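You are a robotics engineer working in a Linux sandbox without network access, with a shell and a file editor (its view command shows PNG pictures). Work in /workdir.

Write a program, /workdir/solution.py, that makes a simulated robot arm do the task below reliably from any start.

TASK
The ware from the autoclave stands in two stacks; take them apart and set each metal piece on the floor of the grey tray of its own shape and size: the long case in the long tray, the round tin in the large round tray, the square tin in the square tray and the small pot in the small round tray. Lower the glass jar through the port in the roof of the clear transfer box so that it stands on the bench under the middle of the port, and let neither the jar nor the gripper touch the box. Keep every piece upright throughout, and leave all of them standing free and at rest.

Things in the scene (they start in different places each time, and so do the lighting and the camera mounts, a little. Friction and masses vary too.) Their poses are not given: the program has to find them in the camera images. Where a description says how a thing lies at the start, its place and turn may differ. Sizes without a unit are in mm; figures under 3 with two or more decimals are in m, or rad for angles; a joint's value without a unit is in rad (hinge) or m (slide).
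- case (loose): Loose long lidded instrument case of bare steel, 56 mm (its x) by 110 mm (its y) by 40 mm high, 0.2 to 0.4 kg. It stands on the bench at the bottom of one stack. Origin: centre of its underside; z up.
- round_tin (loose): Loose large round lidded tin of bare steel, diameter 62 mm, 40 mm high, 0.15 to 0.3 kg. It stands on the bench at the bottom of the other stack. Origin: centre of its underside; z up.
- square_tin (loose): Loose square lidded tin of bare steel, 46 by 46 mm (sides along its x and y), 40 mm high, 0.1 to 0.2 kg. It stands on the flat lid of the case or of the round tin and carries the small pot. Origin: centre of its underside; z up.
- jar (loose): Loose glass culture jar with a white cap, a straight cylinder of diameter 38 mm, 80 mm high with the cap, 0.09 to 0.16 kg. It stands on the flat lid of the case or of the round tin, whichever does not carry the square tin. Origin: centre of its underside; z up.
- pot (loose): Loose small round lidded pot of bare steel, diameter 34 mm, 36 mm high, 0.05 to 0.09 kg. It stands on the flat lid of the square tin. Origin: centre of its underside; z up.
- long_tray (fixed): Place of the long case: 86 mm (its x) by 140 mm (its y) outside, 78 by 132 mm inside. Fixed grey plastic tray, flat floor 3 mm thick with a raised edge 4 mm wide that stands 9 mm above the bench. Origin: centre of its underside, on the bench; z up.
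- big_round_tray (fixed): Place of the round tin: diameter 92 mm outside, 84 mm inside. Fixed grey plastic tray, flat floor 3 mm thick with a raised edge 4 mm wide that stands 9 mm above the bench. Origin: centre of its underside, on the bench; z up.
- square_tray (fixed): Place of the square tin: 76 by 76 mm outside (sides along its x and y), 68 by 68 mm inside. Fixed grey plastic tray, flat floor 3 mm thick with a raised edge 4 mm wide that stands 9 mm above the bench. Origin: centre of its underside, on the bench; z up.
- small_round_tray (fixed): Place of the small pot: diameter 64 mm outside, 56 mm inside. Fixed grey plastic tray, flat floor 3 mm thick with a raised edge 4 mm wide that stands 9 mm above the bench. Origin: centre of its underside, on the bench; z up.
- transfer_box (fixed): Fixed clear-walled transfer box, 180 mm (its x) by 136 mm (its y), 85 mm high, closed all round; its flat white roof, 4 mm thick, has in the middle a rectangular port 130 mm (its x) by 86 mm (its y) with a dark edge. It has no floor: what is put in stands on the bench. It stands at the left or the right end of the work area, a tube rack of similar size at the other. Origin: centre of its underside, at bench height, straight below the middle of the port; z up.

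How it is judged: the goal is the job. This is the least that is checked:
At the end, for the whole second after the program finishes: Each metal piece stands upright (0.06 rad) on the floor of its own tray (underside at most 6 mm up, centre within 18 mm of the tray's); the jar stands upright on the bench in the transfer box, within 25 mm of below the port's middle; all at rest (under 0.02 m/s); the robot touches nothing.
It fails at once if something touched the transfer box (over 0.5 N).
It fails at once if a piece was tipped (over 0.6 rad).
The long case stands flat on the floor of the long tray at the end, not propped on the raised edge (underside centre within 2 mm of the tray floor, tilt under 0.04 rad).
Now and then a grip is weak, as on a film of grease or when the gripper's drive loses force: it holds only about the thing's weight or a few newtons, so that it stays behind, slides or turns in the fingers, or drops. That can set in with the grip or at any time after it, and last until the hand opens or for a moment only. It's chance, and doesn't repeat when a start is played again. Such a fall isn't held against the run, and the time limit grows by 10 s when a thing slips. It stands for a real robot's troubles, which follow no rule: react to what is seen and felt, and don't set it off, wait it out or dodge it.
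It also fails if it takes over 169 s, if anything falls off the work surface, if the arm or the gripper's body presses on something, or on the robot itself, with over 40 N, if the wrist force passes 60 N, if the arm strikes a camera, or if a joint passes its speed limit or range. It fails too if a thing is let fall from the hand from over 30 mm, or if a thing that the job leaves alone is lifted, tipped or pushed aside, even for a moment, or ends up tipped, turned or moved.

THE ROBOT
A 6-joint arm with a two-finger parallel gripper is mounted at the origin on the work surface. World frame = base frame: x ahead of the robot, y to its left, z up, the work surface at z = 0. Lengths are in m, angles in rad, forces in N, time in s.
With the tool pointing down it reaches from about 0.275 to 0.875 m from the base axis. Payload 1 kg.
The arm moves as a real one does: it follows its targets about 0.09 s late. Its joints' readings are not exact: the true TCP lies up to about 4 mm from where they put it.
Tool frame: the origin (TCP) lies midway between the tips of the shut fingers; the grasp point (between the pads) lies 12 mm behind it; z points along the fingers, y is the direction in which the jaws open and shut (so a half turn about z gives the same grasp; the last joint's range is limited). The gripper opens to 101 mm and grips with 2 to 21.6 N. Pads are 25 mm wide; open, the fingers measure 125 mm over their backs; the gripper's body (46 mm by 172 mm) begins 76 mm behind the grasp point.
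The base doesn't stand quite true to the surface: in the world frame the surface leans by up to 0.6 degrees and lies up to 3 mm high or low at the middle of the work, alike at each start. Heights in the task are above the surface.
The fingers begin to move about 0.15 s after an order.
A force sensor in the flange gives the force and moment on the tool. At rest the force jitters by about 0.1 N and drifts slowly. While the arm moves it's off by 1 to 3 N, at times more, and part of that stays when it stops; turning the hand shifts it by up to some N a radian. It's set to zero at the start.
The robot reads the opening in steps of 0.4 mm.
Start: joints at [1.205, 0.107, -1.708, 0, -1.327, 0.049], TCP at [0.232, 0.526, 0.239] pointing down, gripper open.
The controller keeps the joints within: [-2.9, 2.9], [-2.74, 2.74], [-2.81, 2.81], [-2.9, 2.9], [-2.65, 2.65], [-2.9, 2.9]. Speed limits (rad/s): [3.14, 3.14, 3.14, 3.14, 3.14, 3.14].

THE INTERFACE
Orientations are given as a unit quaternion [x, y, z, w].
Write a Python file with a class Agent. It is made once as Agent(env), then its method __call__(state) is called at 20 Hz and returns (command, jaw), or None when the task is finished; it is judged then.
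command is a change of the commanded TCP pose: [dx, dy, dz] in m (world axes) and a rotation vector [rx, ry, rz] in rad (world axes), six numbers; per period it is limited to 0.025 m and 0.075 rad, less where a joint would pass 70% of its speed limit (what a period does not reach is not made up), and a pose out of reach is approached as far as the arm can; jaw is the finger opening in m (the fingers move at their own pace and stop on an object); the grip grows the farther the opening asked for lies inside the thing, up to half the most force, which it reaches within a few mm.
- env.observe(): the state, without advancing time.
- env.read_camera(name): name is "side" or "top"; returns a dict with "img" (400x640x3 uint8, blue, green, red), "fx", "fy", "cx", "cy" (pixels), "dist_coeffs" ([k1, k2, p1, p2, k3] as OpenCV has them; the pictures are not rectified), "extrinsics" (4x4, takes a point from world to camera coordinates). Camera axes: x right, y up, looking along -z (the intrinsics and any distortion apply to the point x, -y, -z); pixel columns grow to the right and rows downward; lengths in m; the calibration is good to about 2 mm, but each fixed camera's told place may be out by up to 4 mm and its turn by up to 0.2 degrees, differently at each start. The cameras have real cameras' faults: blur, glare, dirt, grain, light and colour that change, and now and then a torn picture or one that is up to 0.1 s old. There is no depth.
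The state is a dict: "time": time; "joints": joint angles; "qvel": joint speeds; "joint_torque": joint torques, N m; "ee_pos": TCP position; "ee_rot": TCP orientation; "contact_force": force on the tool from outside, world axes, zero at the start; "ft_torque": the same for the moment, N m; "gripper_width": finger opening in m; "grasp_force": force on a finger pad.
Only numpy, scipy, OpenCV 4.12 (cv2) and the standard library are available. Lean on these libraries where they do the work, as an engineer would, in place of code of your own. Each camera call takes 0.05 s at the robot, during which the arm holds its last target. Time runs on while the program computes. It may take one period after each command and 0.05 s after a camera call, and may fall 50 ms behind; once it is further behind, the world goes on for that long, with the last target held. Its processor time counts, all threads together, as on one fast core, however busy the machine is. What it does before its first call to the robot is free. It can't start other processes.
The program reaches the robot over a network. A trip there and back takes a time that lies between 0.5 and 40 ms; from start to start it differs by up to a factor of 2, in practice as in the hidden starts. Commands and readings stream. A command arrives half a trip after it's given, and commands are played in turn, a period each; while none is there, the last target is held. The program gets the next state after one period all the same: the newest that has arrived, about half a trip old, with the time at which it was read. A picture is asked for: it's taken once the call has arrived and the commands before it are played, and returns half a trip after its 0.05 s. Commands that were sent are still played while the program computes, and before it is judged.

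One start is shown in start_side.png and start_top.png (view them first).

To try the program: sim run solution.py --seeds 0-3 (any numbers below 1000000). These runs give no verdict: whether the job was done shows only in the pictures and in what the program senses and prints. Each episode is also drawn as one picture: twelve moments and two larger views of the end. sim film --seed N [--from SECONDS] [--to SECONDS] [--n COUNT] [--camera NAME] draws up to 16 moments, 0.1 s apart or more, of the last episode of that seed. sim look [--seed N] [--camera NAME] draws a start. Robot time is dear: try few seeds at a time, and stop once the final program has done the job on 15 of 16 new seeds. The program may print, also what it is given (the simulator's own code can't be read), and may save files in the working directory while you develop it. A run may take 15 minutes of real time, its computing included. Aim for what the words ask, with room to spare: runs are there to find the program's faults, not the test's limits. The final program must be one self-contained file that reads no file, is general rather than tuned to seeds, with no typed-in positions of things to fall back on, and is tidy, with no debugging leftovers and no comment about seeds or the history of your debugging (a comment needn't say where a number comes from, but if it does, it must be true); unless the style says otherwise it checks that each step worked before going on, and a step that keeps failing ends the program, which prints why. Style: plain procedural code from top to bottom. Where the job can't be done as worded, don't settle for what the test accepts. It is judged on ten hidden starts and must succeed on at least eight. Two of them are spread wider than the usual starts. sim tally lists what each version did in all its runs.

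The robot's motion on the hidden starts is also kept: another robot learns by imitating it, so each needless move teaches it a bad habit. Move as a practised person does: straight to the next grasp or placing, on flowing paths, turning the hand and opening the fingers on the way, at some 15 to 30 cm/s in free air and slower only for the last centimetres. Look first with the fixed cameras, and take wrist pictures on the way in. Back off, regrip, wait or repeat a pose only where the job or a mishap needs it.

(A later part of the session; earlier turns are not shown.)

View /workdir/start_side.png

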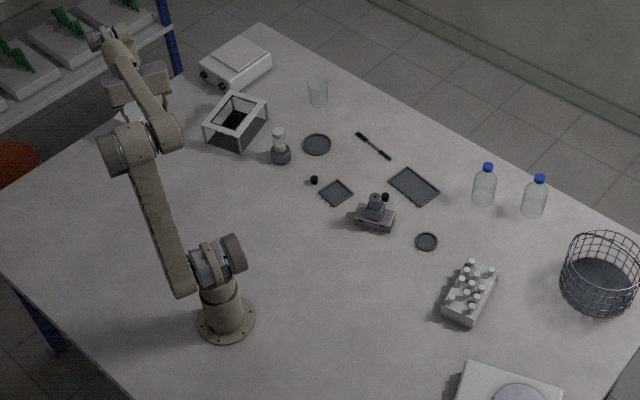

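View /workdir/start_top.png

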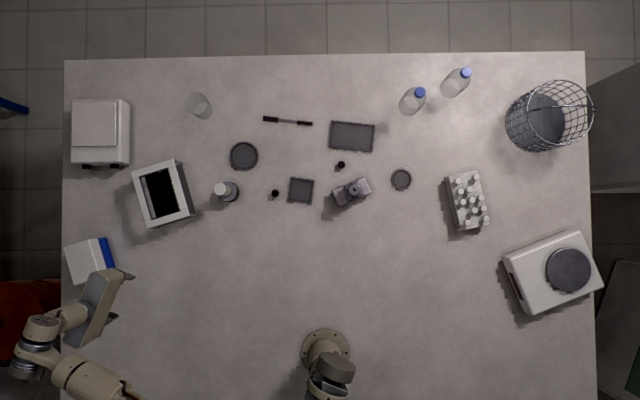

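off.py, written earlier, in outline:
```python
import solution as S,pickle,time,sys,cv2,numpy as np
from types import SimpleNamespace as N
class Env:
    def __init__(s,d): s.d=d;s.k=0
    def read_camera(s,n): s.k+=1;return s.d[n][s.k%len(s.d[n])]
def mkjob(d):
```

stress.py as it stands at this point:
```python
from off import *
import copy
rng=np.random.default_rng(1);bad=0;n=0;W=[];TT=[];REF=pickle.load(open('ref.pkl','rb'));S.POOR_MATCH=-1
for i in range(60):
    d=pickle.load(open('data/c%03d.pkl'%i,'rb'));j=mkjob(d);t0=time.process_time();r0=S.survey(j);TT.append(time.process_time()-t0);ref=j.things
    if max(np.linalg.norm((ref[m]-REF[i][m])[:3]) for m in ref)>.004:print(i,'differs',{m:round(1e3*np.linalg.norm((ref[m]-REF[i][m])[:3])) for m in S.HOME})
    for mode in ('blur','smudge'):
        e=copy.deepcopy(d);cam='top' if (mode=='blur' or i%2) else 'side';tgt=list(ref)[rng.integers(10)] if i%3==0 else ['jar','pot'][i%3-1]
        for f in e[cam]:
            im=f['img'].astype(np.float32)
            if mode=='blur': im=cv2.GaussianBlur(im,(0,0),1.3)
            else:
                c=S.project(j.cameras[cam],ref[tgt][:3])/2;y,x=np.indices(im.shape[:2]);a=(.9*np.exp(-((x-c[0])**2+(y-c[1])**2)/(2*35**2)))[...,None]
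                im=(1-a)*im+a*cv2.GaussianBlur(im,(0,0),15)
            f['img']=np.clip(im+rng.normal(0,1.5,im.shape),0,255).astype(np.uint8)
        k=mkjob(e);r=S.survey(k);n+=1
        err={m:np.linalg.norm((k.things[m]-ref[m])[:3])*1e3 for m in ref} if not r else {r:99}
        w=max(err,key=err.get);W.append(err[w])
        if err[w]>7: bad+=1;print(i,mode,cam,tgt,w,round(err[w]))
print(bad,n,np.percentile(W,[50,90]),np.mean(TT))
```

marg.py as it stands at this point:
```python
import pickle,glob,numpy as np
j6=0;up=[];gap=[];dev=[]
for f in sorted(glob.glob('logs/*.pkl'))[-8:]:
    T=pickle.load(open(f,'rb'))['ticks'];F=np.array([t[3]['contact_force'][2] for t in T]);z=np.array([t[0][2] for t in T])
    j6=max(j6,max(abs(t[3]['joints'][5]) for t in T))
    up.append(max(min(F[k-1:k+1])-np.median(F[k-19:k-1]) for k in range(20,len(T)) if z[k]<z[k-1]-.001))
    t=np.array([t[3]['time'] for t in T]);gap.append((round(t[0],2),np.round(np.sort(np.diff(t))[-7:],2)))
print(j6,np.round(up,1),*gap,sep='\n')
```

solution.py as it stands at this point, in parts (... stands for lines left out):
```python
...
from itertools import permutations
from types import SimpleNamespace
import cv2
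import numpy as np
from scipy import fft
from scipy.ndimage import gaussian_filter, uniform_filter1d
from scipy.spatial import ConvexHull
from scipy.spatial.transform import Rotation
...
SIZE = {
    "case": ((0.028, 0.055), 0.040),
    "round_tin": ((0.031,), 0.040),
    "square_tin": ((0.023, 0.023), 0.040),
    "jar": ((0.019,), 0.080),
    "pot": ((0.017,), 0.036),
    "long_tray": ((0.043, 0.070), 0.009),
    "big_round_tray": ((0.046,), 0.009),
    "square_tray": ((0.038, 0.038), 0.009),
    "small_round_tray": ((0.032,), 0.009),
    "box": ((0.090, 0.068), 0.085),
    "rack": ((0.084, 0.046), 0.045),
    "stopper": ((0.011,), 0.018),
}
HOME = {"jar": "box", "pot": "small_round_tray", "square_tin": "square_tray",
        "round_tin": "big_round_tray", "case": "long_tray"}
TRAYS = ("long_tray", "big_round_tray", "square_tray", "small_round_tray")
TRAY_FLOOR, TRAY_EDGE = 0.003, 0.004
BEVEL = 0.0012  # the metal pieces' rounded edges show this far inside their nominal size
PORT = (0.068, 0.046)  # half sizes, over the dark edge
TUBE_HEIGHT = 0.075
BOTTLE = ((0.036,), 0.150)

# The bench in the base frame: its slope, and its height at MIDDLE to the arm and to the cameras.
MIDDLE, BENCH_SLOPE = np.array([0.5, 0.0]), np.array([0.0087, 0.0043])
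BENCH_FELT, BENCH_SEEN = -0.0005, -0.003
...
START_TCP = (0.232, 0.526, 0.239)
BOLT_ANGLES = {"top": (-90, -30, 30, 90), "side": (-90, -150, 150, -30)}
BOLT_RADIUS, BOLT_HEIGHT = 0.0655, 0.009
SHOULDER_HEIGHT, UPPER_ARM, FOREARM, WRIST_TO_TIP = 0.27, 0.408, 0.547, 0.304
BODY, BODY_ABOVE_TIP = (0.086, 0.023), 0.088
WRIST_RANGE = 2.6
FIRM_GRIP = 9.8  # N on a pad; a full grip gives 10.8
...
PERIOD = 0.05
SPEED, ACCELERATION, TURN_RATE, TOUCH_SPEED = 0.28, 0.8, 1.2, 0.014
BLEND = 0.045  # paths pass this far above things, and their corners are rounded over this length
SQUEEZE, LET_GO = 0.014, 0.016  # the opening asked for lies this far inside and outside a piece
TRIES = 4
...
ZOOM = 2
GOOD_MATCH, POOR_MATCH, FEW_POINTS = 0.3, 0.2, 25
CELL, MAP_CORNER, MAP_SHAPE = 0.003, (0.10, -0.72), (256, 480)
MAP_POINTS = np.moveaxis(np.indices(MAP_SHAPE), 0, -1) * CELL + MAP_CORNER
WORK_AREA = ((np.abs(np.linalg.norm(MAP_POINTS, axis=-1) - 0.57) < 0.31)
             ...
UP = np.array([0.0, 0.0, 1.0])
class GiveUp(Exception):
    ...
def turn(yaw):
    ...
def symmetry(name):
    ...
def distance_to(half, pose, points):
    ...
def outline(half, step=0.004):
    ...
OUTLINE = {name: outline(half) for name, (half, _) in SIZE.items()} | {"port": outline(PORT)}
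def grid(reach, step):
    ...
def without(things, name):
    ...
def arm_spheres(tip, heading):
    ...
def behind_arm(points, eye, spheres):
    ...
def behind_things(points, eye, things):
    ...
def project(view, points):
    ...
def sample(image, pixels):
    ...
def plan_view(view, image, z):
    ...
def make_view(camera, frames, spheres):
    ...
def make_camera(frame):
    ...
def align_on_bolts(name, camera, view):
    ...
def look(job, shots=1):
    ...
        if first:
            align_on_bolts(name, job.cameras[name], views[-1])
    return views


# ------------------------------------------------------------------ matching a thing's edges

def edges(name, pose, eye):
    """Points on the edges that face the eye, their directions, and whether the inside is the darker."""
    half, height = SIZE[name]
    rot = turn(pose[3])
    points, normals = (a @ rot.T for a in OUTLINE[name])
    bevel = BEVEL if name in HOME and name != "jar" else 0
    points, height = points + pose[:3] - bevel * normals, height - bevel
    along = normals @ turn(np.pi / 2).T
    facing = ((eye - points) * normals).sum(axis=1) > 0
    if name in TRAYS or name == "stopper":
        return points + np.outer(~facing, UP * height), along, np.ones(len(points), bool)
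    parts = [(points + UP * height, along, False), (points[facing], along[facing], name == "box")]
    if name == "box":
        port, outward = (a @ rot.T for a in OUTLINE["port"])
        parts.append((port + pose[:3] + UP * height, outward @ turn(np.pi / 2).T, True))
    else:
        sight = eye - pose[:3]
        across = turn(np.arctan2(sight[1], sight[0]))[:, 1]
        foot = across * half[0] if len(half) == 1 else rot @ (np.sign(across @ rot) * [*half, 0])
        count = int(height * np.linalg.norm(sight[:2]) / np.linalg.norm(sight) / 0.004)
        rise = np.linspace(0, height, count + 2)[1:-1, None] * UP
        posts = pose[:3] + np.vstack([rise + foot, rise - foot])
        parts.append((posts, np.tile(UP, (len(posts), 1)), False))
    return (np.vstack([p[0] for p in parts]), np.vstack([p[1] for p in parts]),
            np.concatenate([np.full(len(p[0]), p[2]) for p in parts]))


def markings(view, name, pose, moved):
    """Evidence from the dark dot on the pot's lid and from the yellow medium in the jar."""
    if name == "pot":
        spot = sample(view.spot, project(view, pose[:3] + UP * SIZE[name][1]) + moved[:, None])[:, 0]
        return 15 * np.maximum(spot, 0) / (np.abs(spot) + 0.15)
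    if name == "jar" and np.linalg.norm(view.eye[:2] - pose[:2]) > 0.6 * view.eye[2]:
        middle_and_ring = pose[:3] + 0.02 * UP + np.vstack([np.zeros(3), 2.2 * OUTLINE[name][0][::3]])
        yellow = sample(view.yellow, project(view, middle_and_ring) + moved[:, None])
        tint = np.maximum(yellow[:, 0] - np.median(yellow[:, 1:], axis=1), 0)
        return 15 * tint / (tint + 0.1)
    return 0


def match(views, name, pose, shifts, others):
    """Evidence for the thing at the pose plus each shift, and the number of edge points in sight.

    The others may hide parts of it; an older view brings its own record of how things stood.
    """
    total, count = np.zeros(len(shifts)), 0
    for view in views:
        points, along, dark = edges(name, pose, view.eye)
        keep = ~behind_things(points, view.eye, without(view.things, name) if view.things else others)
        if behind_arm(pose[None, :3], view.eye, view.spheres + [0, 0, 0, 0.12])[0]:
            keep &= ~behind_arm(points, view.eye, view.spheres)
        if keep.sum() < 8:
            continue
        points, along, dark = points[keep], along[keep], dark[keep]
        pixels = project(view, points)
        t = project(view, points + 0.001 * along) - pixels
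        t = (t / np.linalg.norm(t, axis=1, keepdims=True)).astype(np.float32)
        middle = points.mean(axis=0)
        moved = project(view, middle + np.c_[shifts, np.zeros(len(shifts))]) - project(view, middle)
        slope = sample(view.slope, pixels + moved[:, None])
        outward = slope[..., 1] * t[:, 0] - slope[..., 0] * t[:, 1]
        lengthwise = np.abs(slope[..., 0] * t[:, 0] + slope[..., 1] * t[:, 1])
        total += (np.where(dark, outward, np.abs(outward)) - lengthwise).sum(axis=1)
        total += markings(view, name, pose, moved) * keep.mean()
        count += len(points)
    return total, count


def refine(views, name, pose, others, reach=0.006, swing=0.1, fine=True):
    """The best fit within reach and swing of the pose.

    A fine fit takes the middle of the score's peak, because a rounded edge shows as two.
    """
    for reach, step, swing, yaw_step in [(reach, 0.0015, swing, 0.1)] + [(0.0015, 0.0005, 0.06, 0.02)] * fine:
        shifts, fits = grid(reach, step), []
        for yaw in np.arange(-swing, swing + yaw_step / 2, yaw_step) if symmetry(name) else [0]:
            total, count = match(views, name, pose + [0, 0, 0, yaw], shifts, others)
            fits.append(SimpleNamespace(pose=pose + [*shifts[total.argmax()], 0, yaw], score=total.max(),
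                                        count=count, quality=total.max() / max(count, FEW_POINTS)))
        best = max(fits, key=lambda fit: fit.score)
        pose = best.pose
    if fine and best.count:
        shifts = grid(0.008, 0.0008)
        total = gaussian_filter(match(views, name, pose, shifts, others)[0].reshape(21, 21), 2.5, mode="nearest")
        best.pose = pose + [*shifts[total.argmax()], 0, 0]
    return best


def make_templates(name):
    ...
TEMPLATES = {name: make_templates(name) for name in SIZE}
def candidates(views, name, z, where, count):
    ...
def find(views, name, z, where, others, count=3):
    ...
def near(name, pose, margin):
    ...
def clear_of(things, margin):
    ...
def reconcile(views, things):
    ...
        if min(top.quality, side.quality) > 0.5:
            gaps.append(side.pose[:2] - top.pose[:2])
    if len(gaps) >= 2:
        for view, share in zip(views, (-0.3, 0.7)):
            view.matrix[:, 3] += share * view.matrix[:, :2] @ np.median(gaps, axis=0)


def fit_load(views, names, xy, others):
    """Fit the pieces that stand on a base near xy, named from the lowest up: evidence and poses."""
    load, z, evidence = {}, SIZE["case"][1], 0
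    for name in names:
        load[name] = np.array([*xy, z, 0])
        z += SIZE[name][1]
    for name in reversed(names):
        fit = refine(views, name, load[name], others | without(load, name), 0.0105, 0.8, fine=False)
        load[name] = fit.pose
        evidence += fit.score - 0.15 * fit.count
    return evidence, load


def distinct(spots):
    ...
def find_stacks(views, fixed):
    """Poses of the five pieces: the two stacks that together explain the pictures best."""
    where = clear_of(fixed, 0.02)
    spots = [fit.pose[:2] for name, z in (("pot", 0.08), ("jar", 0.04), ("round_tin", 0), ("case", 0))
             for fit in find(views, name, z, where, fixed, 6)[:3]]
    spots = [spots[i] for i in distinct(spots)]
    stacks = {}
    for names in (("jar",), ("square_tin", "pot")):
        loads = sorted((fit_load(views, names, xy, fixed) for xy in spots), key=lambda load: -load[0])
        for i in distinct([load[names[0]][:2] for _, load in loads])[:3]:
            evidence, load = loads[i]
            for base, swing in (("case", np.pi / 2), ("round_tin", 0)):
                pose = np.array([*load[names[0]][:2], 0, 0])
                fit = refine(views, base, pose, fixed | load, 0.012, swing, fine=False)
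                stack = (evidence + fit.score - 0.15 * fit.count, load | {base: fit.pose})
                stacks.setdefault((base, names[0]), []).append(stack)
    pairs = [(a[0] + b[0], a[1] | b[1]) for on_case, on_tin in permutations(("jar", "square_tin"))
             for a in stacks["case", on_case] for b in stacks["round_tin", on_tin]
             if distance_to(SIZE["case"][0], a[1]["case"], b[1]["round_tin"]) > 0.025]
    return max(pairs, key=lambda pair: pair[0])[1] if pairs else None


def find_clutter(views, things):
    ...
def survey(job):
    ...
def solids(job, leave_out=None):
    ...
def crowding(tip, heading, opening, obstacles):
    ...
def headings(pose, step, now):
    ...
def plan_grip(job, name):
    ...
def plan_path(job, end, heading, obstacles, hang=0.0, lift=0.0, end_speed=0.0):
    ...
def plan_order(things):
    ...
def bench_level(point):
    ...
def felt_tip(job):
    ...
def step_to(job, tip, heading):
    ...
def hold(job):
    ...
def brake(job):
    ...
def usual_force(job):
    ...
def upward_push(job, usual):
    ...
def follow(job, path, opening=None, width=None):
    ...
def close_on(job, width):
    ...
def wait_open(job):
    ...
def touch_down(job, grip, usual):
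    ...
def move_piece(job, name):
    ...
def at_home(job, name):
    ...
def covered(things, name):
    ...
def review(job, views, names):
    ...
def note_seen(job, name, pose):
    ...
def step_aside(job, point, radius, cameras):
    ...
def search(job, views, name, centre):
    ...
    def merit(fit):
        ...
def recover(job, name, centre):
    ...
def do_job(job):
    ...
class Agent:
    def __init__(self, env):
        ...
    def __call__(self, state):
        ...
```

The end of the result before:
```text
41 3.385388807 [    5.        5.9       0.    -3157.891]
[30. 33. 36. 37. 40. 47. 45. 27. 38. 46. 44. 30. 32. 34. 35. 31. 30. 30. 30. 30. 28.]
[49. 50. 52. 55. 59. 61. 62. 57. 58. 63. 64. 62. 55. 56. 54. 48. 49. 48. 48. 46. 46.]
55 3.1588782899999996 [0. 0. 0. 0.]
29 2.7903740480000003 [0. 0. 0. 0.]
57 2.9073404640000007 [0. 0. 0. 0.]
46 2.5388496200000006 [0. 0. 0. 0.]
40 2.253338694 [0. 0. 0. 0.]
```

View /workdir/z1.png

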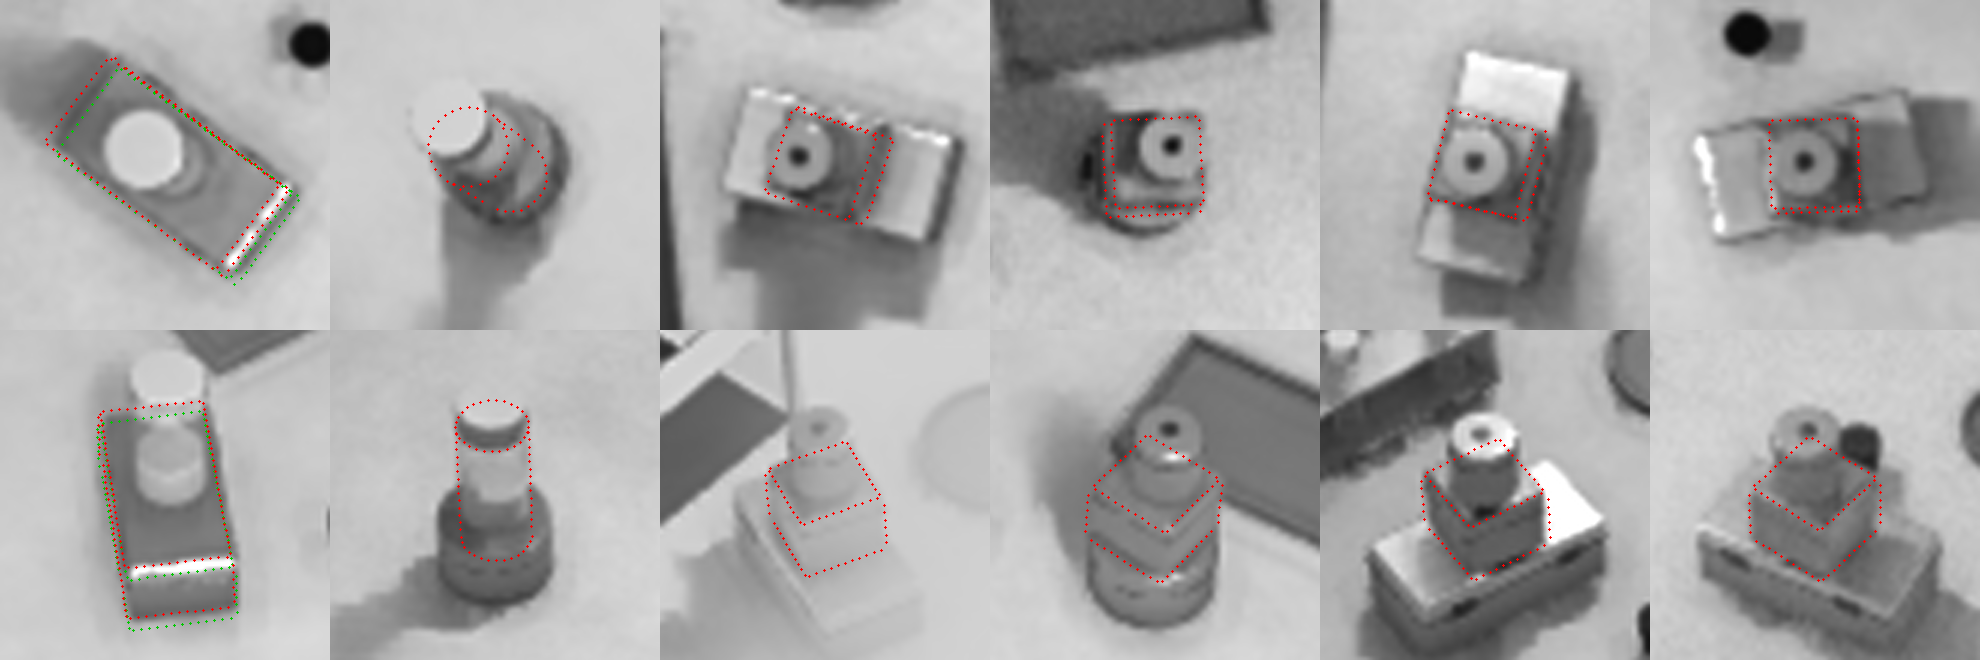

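```bash
cd /workdir; cat > prof.py <<'E'
from off import *
R=pickle.load(open('ref.pkl','rb'));G=[];Y=[];A=[];O=[]
z=np.arange(-.006,.09,.002)
for i in range(60):
    if i==55:continue
    j=mkjob(pickle.load(open('data/c%03d.pkl'%i,'rb')));v=S.look(j,3);S.reconcile(v,R[i]);v=v[1];p=R[i]['jar'];d=v.eye-p[:3];d[2]=0;d/=np.linalg.norm(d)
    uv=S.project(v,p[:3]+d*.019+z[:,None]*S.UP)[None];G.append(S.sample(v.grey,uv)[0]);Y.append(S.sample(v.yellow,uv)[0])
    T=R[i];b=min(('case','round_tin'),key=lambda b:np.linalg.norm((T[b]-p)[:2]));o='case' if b!='case' else 'round_tin'
    O.append([np.linalg.norm((a-c)[:2])*1e3 for a,c in((p,T[b]),(T['square_tin'],T[o]),(T['pot'],T['square_tin']))])
G=np.array(G);Y=np.array(Y);D=np.gradient(G,axis=1)
for k in range(len(z)):print('%3.0f'%(z[k]*1e3),'%.2f %6.3f %.3f'%((G-G.mean(1,keepdims=True))[:,k].mean(),D[:,k].mean(),np.abs(D[:,k]).mean()),'%.2f'%(Y-Y[:,-1:])[:,k].mean())
print(np.percentile(O,[50,90,100],axis=0))
E
OMP_NUM_THREADS=1 python3 prof.py
```

```text
 -6 -0.11 -0.038 0.042 -0.01
 -4 -0.15 -0.042 0.044 -0.00
 -2 -0.19 -0.045 0.045 0.00
  0 -0.24 -0.041 0.047 0.01
  2 -0.28 -0.032 0.050 0.02
  4 -0.30 -0.009 0.055 0.03
  6 -0.29  0.023 0.066 0.04
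  8 -0.26  0.043 0.063 0.06
 10 -0.21  0.038 0.042 0.07
 12 -0.18  0.021 0.024 0.08
 14 -0.17  0.010 0.011 0.09
 16 -0.16  0.009 0.011 0.10
 18 -0.15  0.012 0.012 0.11
 20 -0.14  0.016 0.016 0.11
 22 -0.12  0.030 0.030 0.12
 24 -0.08  0.054 0.054 0.12
 26 -0.01  0.070 0.071 0.11
 28 0.06  0.060 0.064 0.11
 30 0.11  0.029 0.038 0.11
 32 0.12  0.001 0.020 0.11
 34 0.11 -0.008 0.014 0.11
 36 0.10 -0.003 0.011 0.11
 38 0.11  0.003 0.008 0.11
 40 0.11  0.004 0.006 0.11
 42 0.11  0.002 0.005 0.11
 44 0.11 -0.000 0.004 0.11
 46 0.11 -0.002 0.005 0.11
 48 0.11 -0.004 0.006 0.11
 50 0.10 -0.004 0.007 0.11
 52 0.10 -0.004 0.006 0.11
 54 0.10 -0.001 0.007 0.11
 56 0.10  0.001 0.007 0.10
 58 0.10 -0.002 0.011 0.10
 60 0.09 -0.017 0.028 0.09
 62 0.07 -0.041 0.054 0.08
 64 0.01 -0.053 0.071 0.07
 66 -0.04 -0.039 0.061 0.06
 68 -0.07 -0.011 0.035 0.05
 70 -0.06  0.005 0.022 0.04
 72 -0.05  0.007 0.020 0.03
 74 -0.05  0.015 0.032 0.02
 76 -0.02  0.047 0.056 0.02
 78 0.05  0.091 0.093 0.01
 80 0.16  0.111 0.111 0.01
 82 0.27  0.086 0.087 0.00
 84 0.33  0.035 0.040 0.00
 86 0.34 -0.000 0.012 0.00
 88 0.33 -0.010 0.012 0.00
[[ 2.879  3.448  3.087]
 [ 5.372  7.074  5.092]
 [ 6.637 12.676  8.001]]
```

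```bash
cd /workdir; python3 - <<'E'
s=open('solution.py').read()
def rep(a,b,n=1):
    global s
    assert s.count(a)==n,(s.count(a),a)
    s=s.replace(a,b)
def between(a,b,new):
    global s
    i=s.index(a);j=s.index(b,i);s=s[:i]+new+s[j:]
between("def edges(","def markings(",'''def slanted(eye, pose):
    return np.linalg.norm(eye[:2] - pose[:2]) > 0.6 * eye[2]


def edges(name, pose, eye):
    """Points on the edges that face the eye, their directions and their contrast.

    The contrast is 1 where the inside is the darker, -1 where it is the brighter, 0 where it varies.
    """
    half, height = SIZE[name]
    rot = turn(pose[3])
    points, normals = (a @ rot.T for a in OUTLINE[name])
    bevel = BEVEL if name in HOME and name != "jar" else 0
    points, height = points + pose[:3] - bevel * normals, height - bevel
    along = normals @ turn(np.pi / 2).T
    facing = ((eye - points) * normals).sum(axis=1) > 0
    if name in TRAYS or name == "stopper":
        return points + np.outer(~facing, UP * height), along, np.ones(len(points))
    parts = [(points + UP * height, along, 0), (points[facing], along[facing], int(name == "box"))]
    if name == "jar" and slanted(eye, pose):
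        parts += [(points[facing] + UP * z, along[facing], contrast) for z, contrast in JAR_BANDS]
    if name == "box":
        port, outward = (a @ rot.T for a in OUTLINE["port"])
        parts.append((port + pose[:3] + UP * height, outward @ turn(np.pi / 2).T, 1))
    else:
        sight = eye - pose[:3]
        across = turn(np.arctan2(sight[1], sight[0]))[:, 1]
        foot = across * half[0] if len(half) == 1 else rot @ (np.sign(across @ rot) * [*half, 0])
        count = int(height * np.linalg.norm(sight[:2]) / np.linalg.norm(sight) / 0.004)
        rise = np.linspace(0, height, count + 2)[1:-1, None] * UP
        posts = pose[:3] + np.vstack([rise + foot, rise - foot])
        parts.append((posts, np.tile(UP, (len(posts), 1)), 0))
    return (np.vstack([p[0] for p in parts]), np.vstack([p[1] for p in parts]),
            np.concatenate([np.full(len(p[0]), p[2]) for p in parts]))


''')
rep('np.linalg.norm(view.eye[:2] - pose[:2]) > 0.6 * view.eye[2]','slanted(view.eye, pose)')
rep("points, along, dark = edges(","points, along, contrast = edges(")
rep("points, along, dark = points[keep], along[keep], dark[keep]","points, along, contrast = points[keep], along[keep], contrast[keep].astype(np.float32)")
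rep("np.where(dark, outward, np.abs(outward))","np.where(contrast, contrast * outward, np.abs(outward))")
rep("PORT = (0.068","JAR_BANDS = ((0.026, -1), (0.064, 1), (0.080, -1))  # height and contrast: medium, foot and top of the cap\nPORT = (0.068")
rep("""        shifts = grid(0.008, 0.0008)
        total = gaussian_filter(match(views, name, pose, shifts, others)[0].reshape(21, 21), 2.5, mode="nearest")
""","""        shifts = grid(0.012, 0.001)
        total = match(views, name, pose, shifts, others)[0].reshape(25, 25)
        total = gaussian_filter(total, 3.2 if name in ("case", "square_tin") else 1.8, mode="nearest")
""")
rep("""                stack = (evidence + fit.score - 0.15 * fit.count, load | {base: fit.pose})
""","""                stack = (evidence + support(fit, pose[:2]), load | {base: fit.pose})
""")
rep("""        load[name] = fit.pose
        evidence += fit.score - 0.15 * fit.count
""","""        evidence += support(fit, load[names[-1]][:2] if name != names[-1] else fit.pose[:2])
        load[name] = fit.pose
""")
rep("def fit_load(",'''def support(fit, xy):
    """A piece's evidence beyond chance, less a penalty for standing far off the middle of its load at xy."""
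    return fit.score - 0.15 * fit.count - 2000 * max(np.linalg.norm(fit.pose[:2] - xy) - 0.008, 0)


def fit_load(''')
open('solution.py','w').write(s)
E
sed -i 's/S.POOR_MATCH=-1/Q=[]/; s/    if max(np.linalg.norm((ref\[m\]-REF/    Q.append([S.refine(j.first_views,m,ref[m],{},.0015,0,False).quality for m in S.HOME])\n&/; s/for i in range(60)/for i in range(int(sys.argv[1]),60,4)/; s/np.mean(TT))/np.mean(TT),np.min(Q,0))/' stress.py; for k in 0 1 2 3; do OMP_NUM_THREADS=1 python3 stress.py $k > st$k.txt & done; wait; cat st0.txt st1.txt st2.txt st3.txt
```

```text
8 smudge side pot the square_tin 99
40 blur top jar round_tin 14
44 differs {'jar': 0, 'pot': 0, 'square_tin': 8, 'round_tin': 4, 'case': 3}
2 30 [2.236 5.18 ] 2.8360117450666653 [0.282 0.616 0.325 0.427 0.376]
9 blur top big_round_tray square_tin 8
13 differs {'jar': 0, 'pot': 0, 'square_tin': 4, 'round_tin': 1, 'case': 0}
13 blur top jar square_tin 17
13 smudge top jar square_tin 15
29 smudge top pot the case 99
45 blur top square_tray square_tin 9
57 blur top long_tray square_tin 7
6 30 [2.179 9.597] 2.9554729219333327 [0.363 0.47  0.294 0.427 0.31 ]
34 smudge side jar round_tin 9
42 blur top box square_tin 18
42 smudge side square_tray square_tin 16
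3 30 [2.5   6.004] 2.652914134533332 [0.342 0.592 0.296 0.407 0.417]
19 blur top jar square_tin 11
55 differs {'jar': 19, 'pot': 0, 'square_tin': 3, 'round_tin': 1, 'case': 1}
1 30 [1.414 5.002] 2.811247500733332 [0.34  0.492 0.299 0.434 0.392]
```

```bash
cd /workdir; cat > sheet.py <<'E'
from off import *
ims=[];out={}
for i in range(60):
    j=mkjob(pickle.load(open('data/c%03d.pkl'%i,'rb'))) 
    if i%4!=int(sys.argv[1]):continue
    S.survey(j);r=[];out[i]=j.things
    for n in ('jar','square_tin'):
      for v in j.first_views:
        q=S.project(v,j.things[n][:3]+[0,0,.015]);im=np.exp(v.grey);im=cv2.getRectSubPix(im,(96,96),tuple(q));k=1.7
        im=cv2.cvtColor(cv2.resize(np.clip(im*220/np.percentile(im,95),0,255),None,fx=k,fy=k,interpolation=cv2.INTER_CUBIC).clip(0,255).astype(np.uint8),cv2.COLOR_GRAY2BGR)
        for m,c in (('jar',(255,0,0)),('pot',(0,200,0)),('square_tin',(0,0,255)),('case',(255,0,255)),('round_tin',(255,0,255))):
            pts=S.edges(m,j.things[m],v.eye)[0];pts=pts[~S.behind_things(pts,v.eye,S.without(j.things,m))]
            for u in (S.project(v,pts)-q+48)*k-.5: cv2.circle(im,(int(round(u[0])),int(round(u[1]))),0,c,1)
        r.append(im)
    r=np.hstack(r);cv2.putText(r,str(i),(2,14),0,.5,(0,0,255),1);ims.append(r)
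pickle.dump((ims,out),open('sh%s.pkl'%sys.argv[1],'wb'))
E
cat > sheets.sh <<'E'
for k in 0 1 2 3; do OMP_NUM_THREADS=1 python3 sheet.py $k & done; wait
python3 - <<'F'
import pickle,cv2,numpy as np
A=[pickle.load(open('sh%d.pkl'%k,'rb'))[0] for k in range(4)];ims=[A[i%4][i//4] for i in range(60)]
for k in range(2): cv2.imwrite('z%d.png'%(k+1),np.vstack([np.hstack(ims[k*30+j*3:k*30+j*3+3]) for j in range(10)]))
F
E
bash sheets.sh
```

View /workdir/z2.png

View /workdir/z1.png

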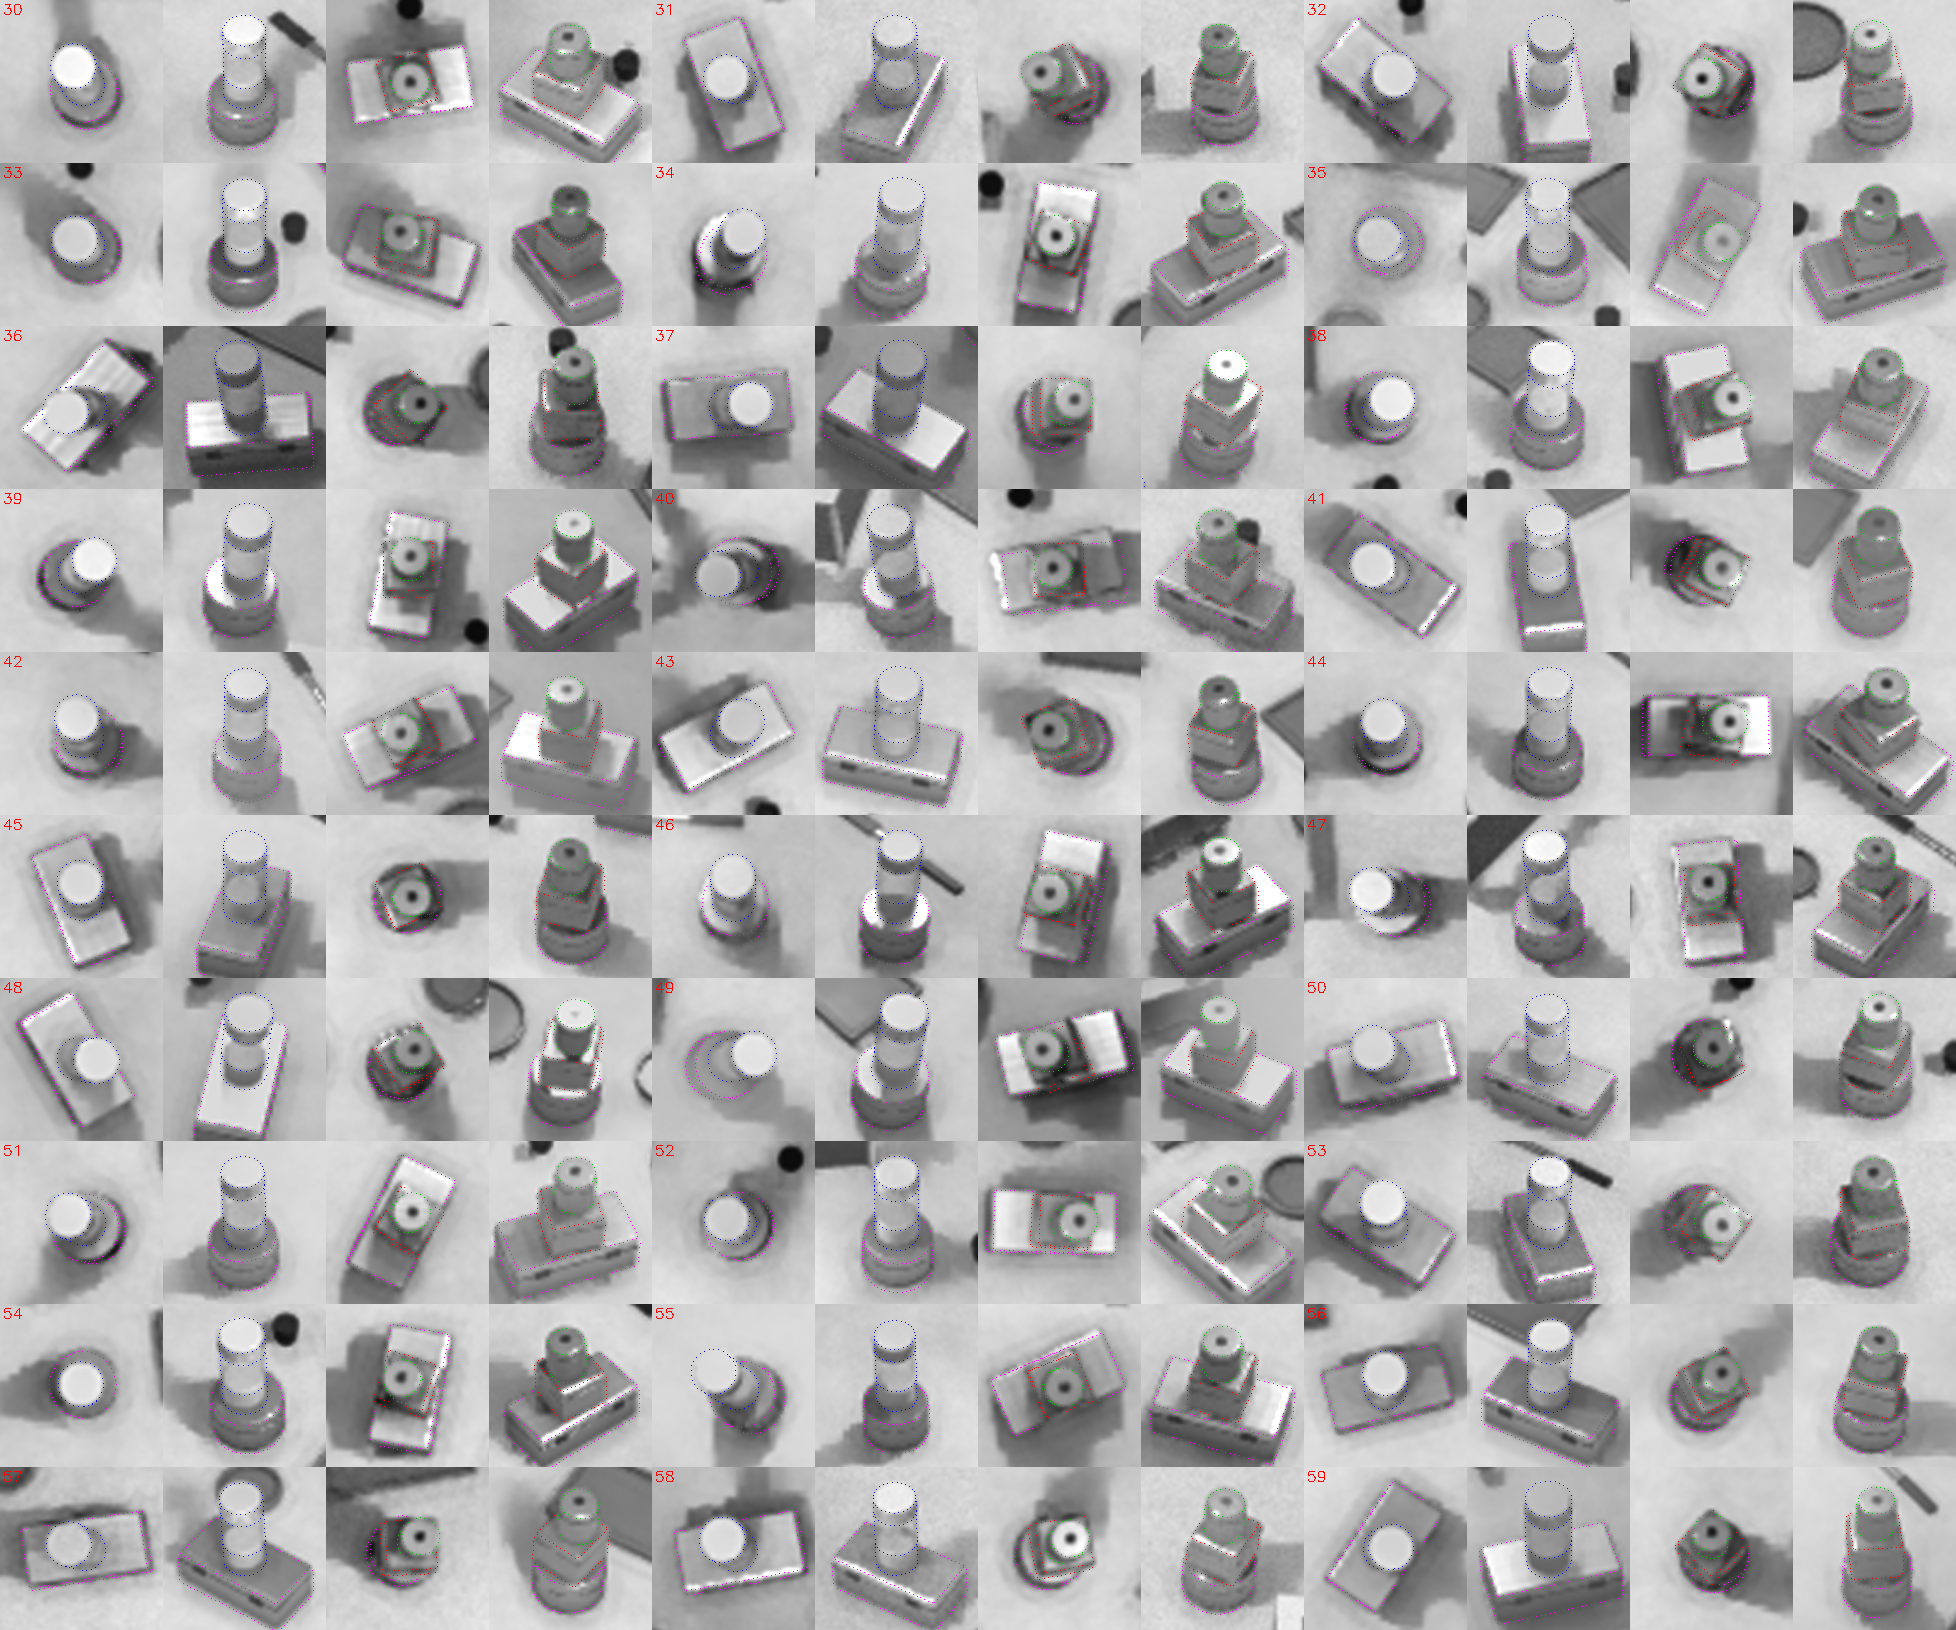

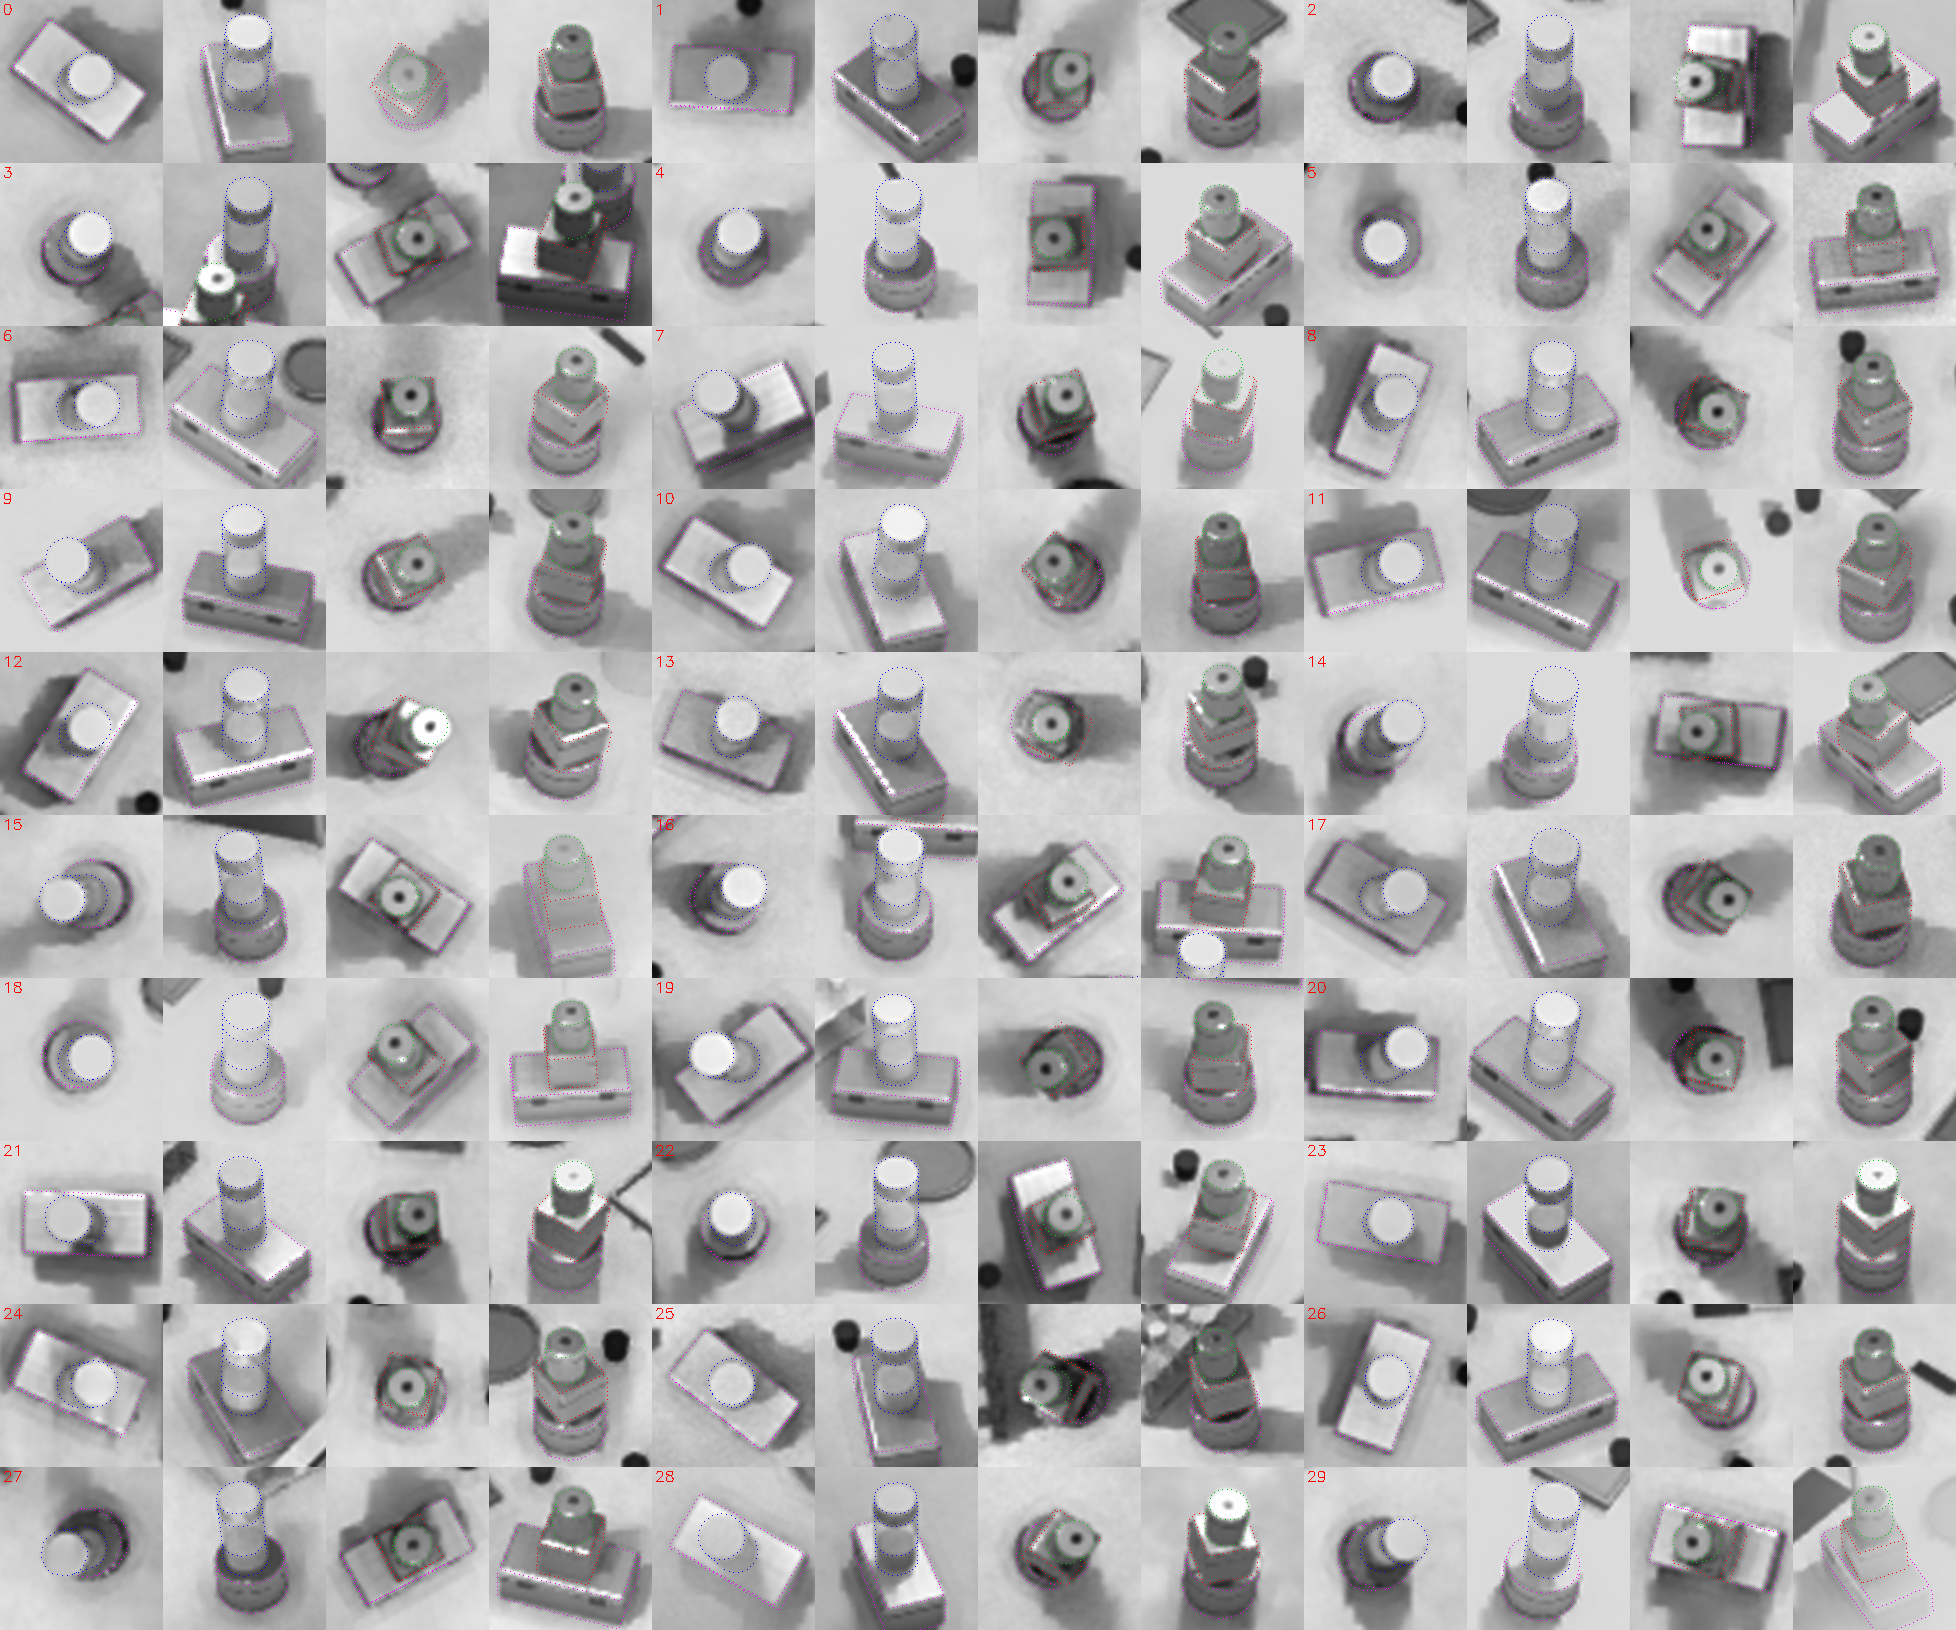

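```bash
cd /workdir; sed -i 's/3.2 if name in ("case", "square_tin") else 1.8/SIG.get(name, 1.8)/; s/^ZOOM = 2/ZOOM = 2\nSIG={}/' solution.py; cat > tune2.py <<'E'
from off import *
import glob
np.set_printoptions(precision=1)
sg=float(sys.argv[1]);S.SIG.update(case=sg,square_tin=sg,round_tin=sg);E={n:[] for n in S.HOME}
for f in sorted(glob.glob('logs/*.pkl')):
    if f[5:13] in('19084517','19079301','19027519'):continue
    L=pickle.load(open(f,'rb'));j=mkjob(L['frames'][0][1]);S.survey(j);first=dict(j.things);V=[]
    for t,fr,tip,h,things in L['frames'][1:]:
        j.env=Env(fr);j.tip,j.heading=tip,h;V.append((S.look(j,len(fr['top'])),things,tip,h,t))
    T=L['ticks']
    for n in S.HOME:
        j.things=dict(L['things'])
        if not S.at_home(j,n):continue
        rel=[v for v in V if np.linalg.norm(v[2][:2]-first[S.HOME[n]][:2])<.008 and v[2][2]<.06]
        G=[k for k in range(1,len(T)) if T[k][2]<T[k-1][2] and abs(T[k][2]-2*S.SIZE[n][0][0]+.014)<1e-4 and np.linalg.norm(T[k][0][:2]-first[n][:2])<.02]
        if not rel or len(G)!=1:continue
        _,_,tip,h,t0=rel[-1];g=T[G[0]];new=first[n]
        for v in [v for v in V if v[4]<g[3]['time']][-1:]:
            j.things=dict(v[1]);j.things[n]=first[n];new=S.refine(v[0],n,first[n],S.without(j.things,n),.009,.8 if n=='square_tin' else .1);new=new.pose if new.count>40 else first[n];S.review(j,v[0],[n]);est=j.things[n];break
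        else: est=first[n]
        after=sorted(sum([v[0] for v in V if v[4]>t0],[]),key=lambda v:-S.refine([v],n,L['things'][n],{},.003,0,False).score)[:2]
        b=(S.refine(after,n,L['things'][n],{},.003).pose[:2]-tip[:2])@S.turn(h)[:2,1]
        E[n].append([((p[:2]-g[0][:2])@S.turn(g[1])[:2,1]-b)*1e3 for p in (first[n],new,est)])
print(sg,*['\n  %s n%d rms(first,new,both) %s max %s'%(n,len(e),np.sqrt((np.array(e)**2).mean(0)),np.abs(e).max(0)) for n,e in E.items()])
E
for k in 1.5 2.2 2.8 3.4; do OMP_NUM_THREADS=1 python3 tune2.py $k > st$k.txt & done; wait; cat st1.5.txt st2.2.txt st2.8.txt st3.4.txt
```

```text
1.5 
  jar n24 rms(first,new,both) [1.2 1.2 1.2] max [3.5 3.5 3.5] 
  pot n20 rms(first,new,both) [0.8 1.1 0.9] max [2.  2.4 2. ] 
  square_tin n19 rms(first,new,both) [1.9 1.4 1.4] max [4.9 2.3 2.3] 
  round_tin n20 rms(first,new,both) [2.3 1.5 1.2] max [8.1 3.2 2.5] 
  case n18 rms(first,new,both) [2. 2. 2.] max [3.6 5.2 3.7]
2.2 
  jar n24 rms(first,new,both) [1.2 1.2 1.2] max [3.5 3.5 3.5] 
  pot n20 rms(first,new,both) [0.8 1.1 0.9] max [2.  2.4 2. ] 
  square_tin n19 rms(first,new,both) [2.  1.2 1.2] max [5.  2.3 2.3] 
  round_tin n20 rms(first,new,both) [2.1 1.4 1.4] max [7.1 3.2 3.3] 
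  case n18 rms(first,new,both) [1.8 2.1 1.7] max [3.6 5.2 3.7]
2.8 
  jar n24 rms(first,new,both) [1.2 1.2 1.2] max [3.5 3.5 3.5] 
  pot n20 rms(first,new,both) [0.8 1.1 0.9] max [2.  2.4 2. ] 
  square_tin n19 rms(first,new,both) [1.9 1.2 1.2] max [5.  2.4 2.4] 
  round_tin n20 rms(first,new,both) [1.9 1.2 1.5] max [5.3 2.3 3.3] 
  case n18 rms(first,new,both) [1.7 2.2 1.8] max [3.2 5.2 3.5]
3.4 
  jar n24 rms(first,new,both) [1.2 1.2 1.2] max [3.5 3.5 3.5] 
  pot n20 rms(first,new,both) [0.8 1.1 0.9] max [2.  2.4 2. ] 
  square_tin n19 rms(first,new,both) [2.1 1.4 1.4] max [4.  3.5 3.5] 
  round_tin n20 rms(first,new,both) [2.1 1.4 1.4] max [5.3 2.6 3.3] 
  case n18 rms(first,new,both) [1.8 2.  1.8] max [3.2 4.1 3. ]
```

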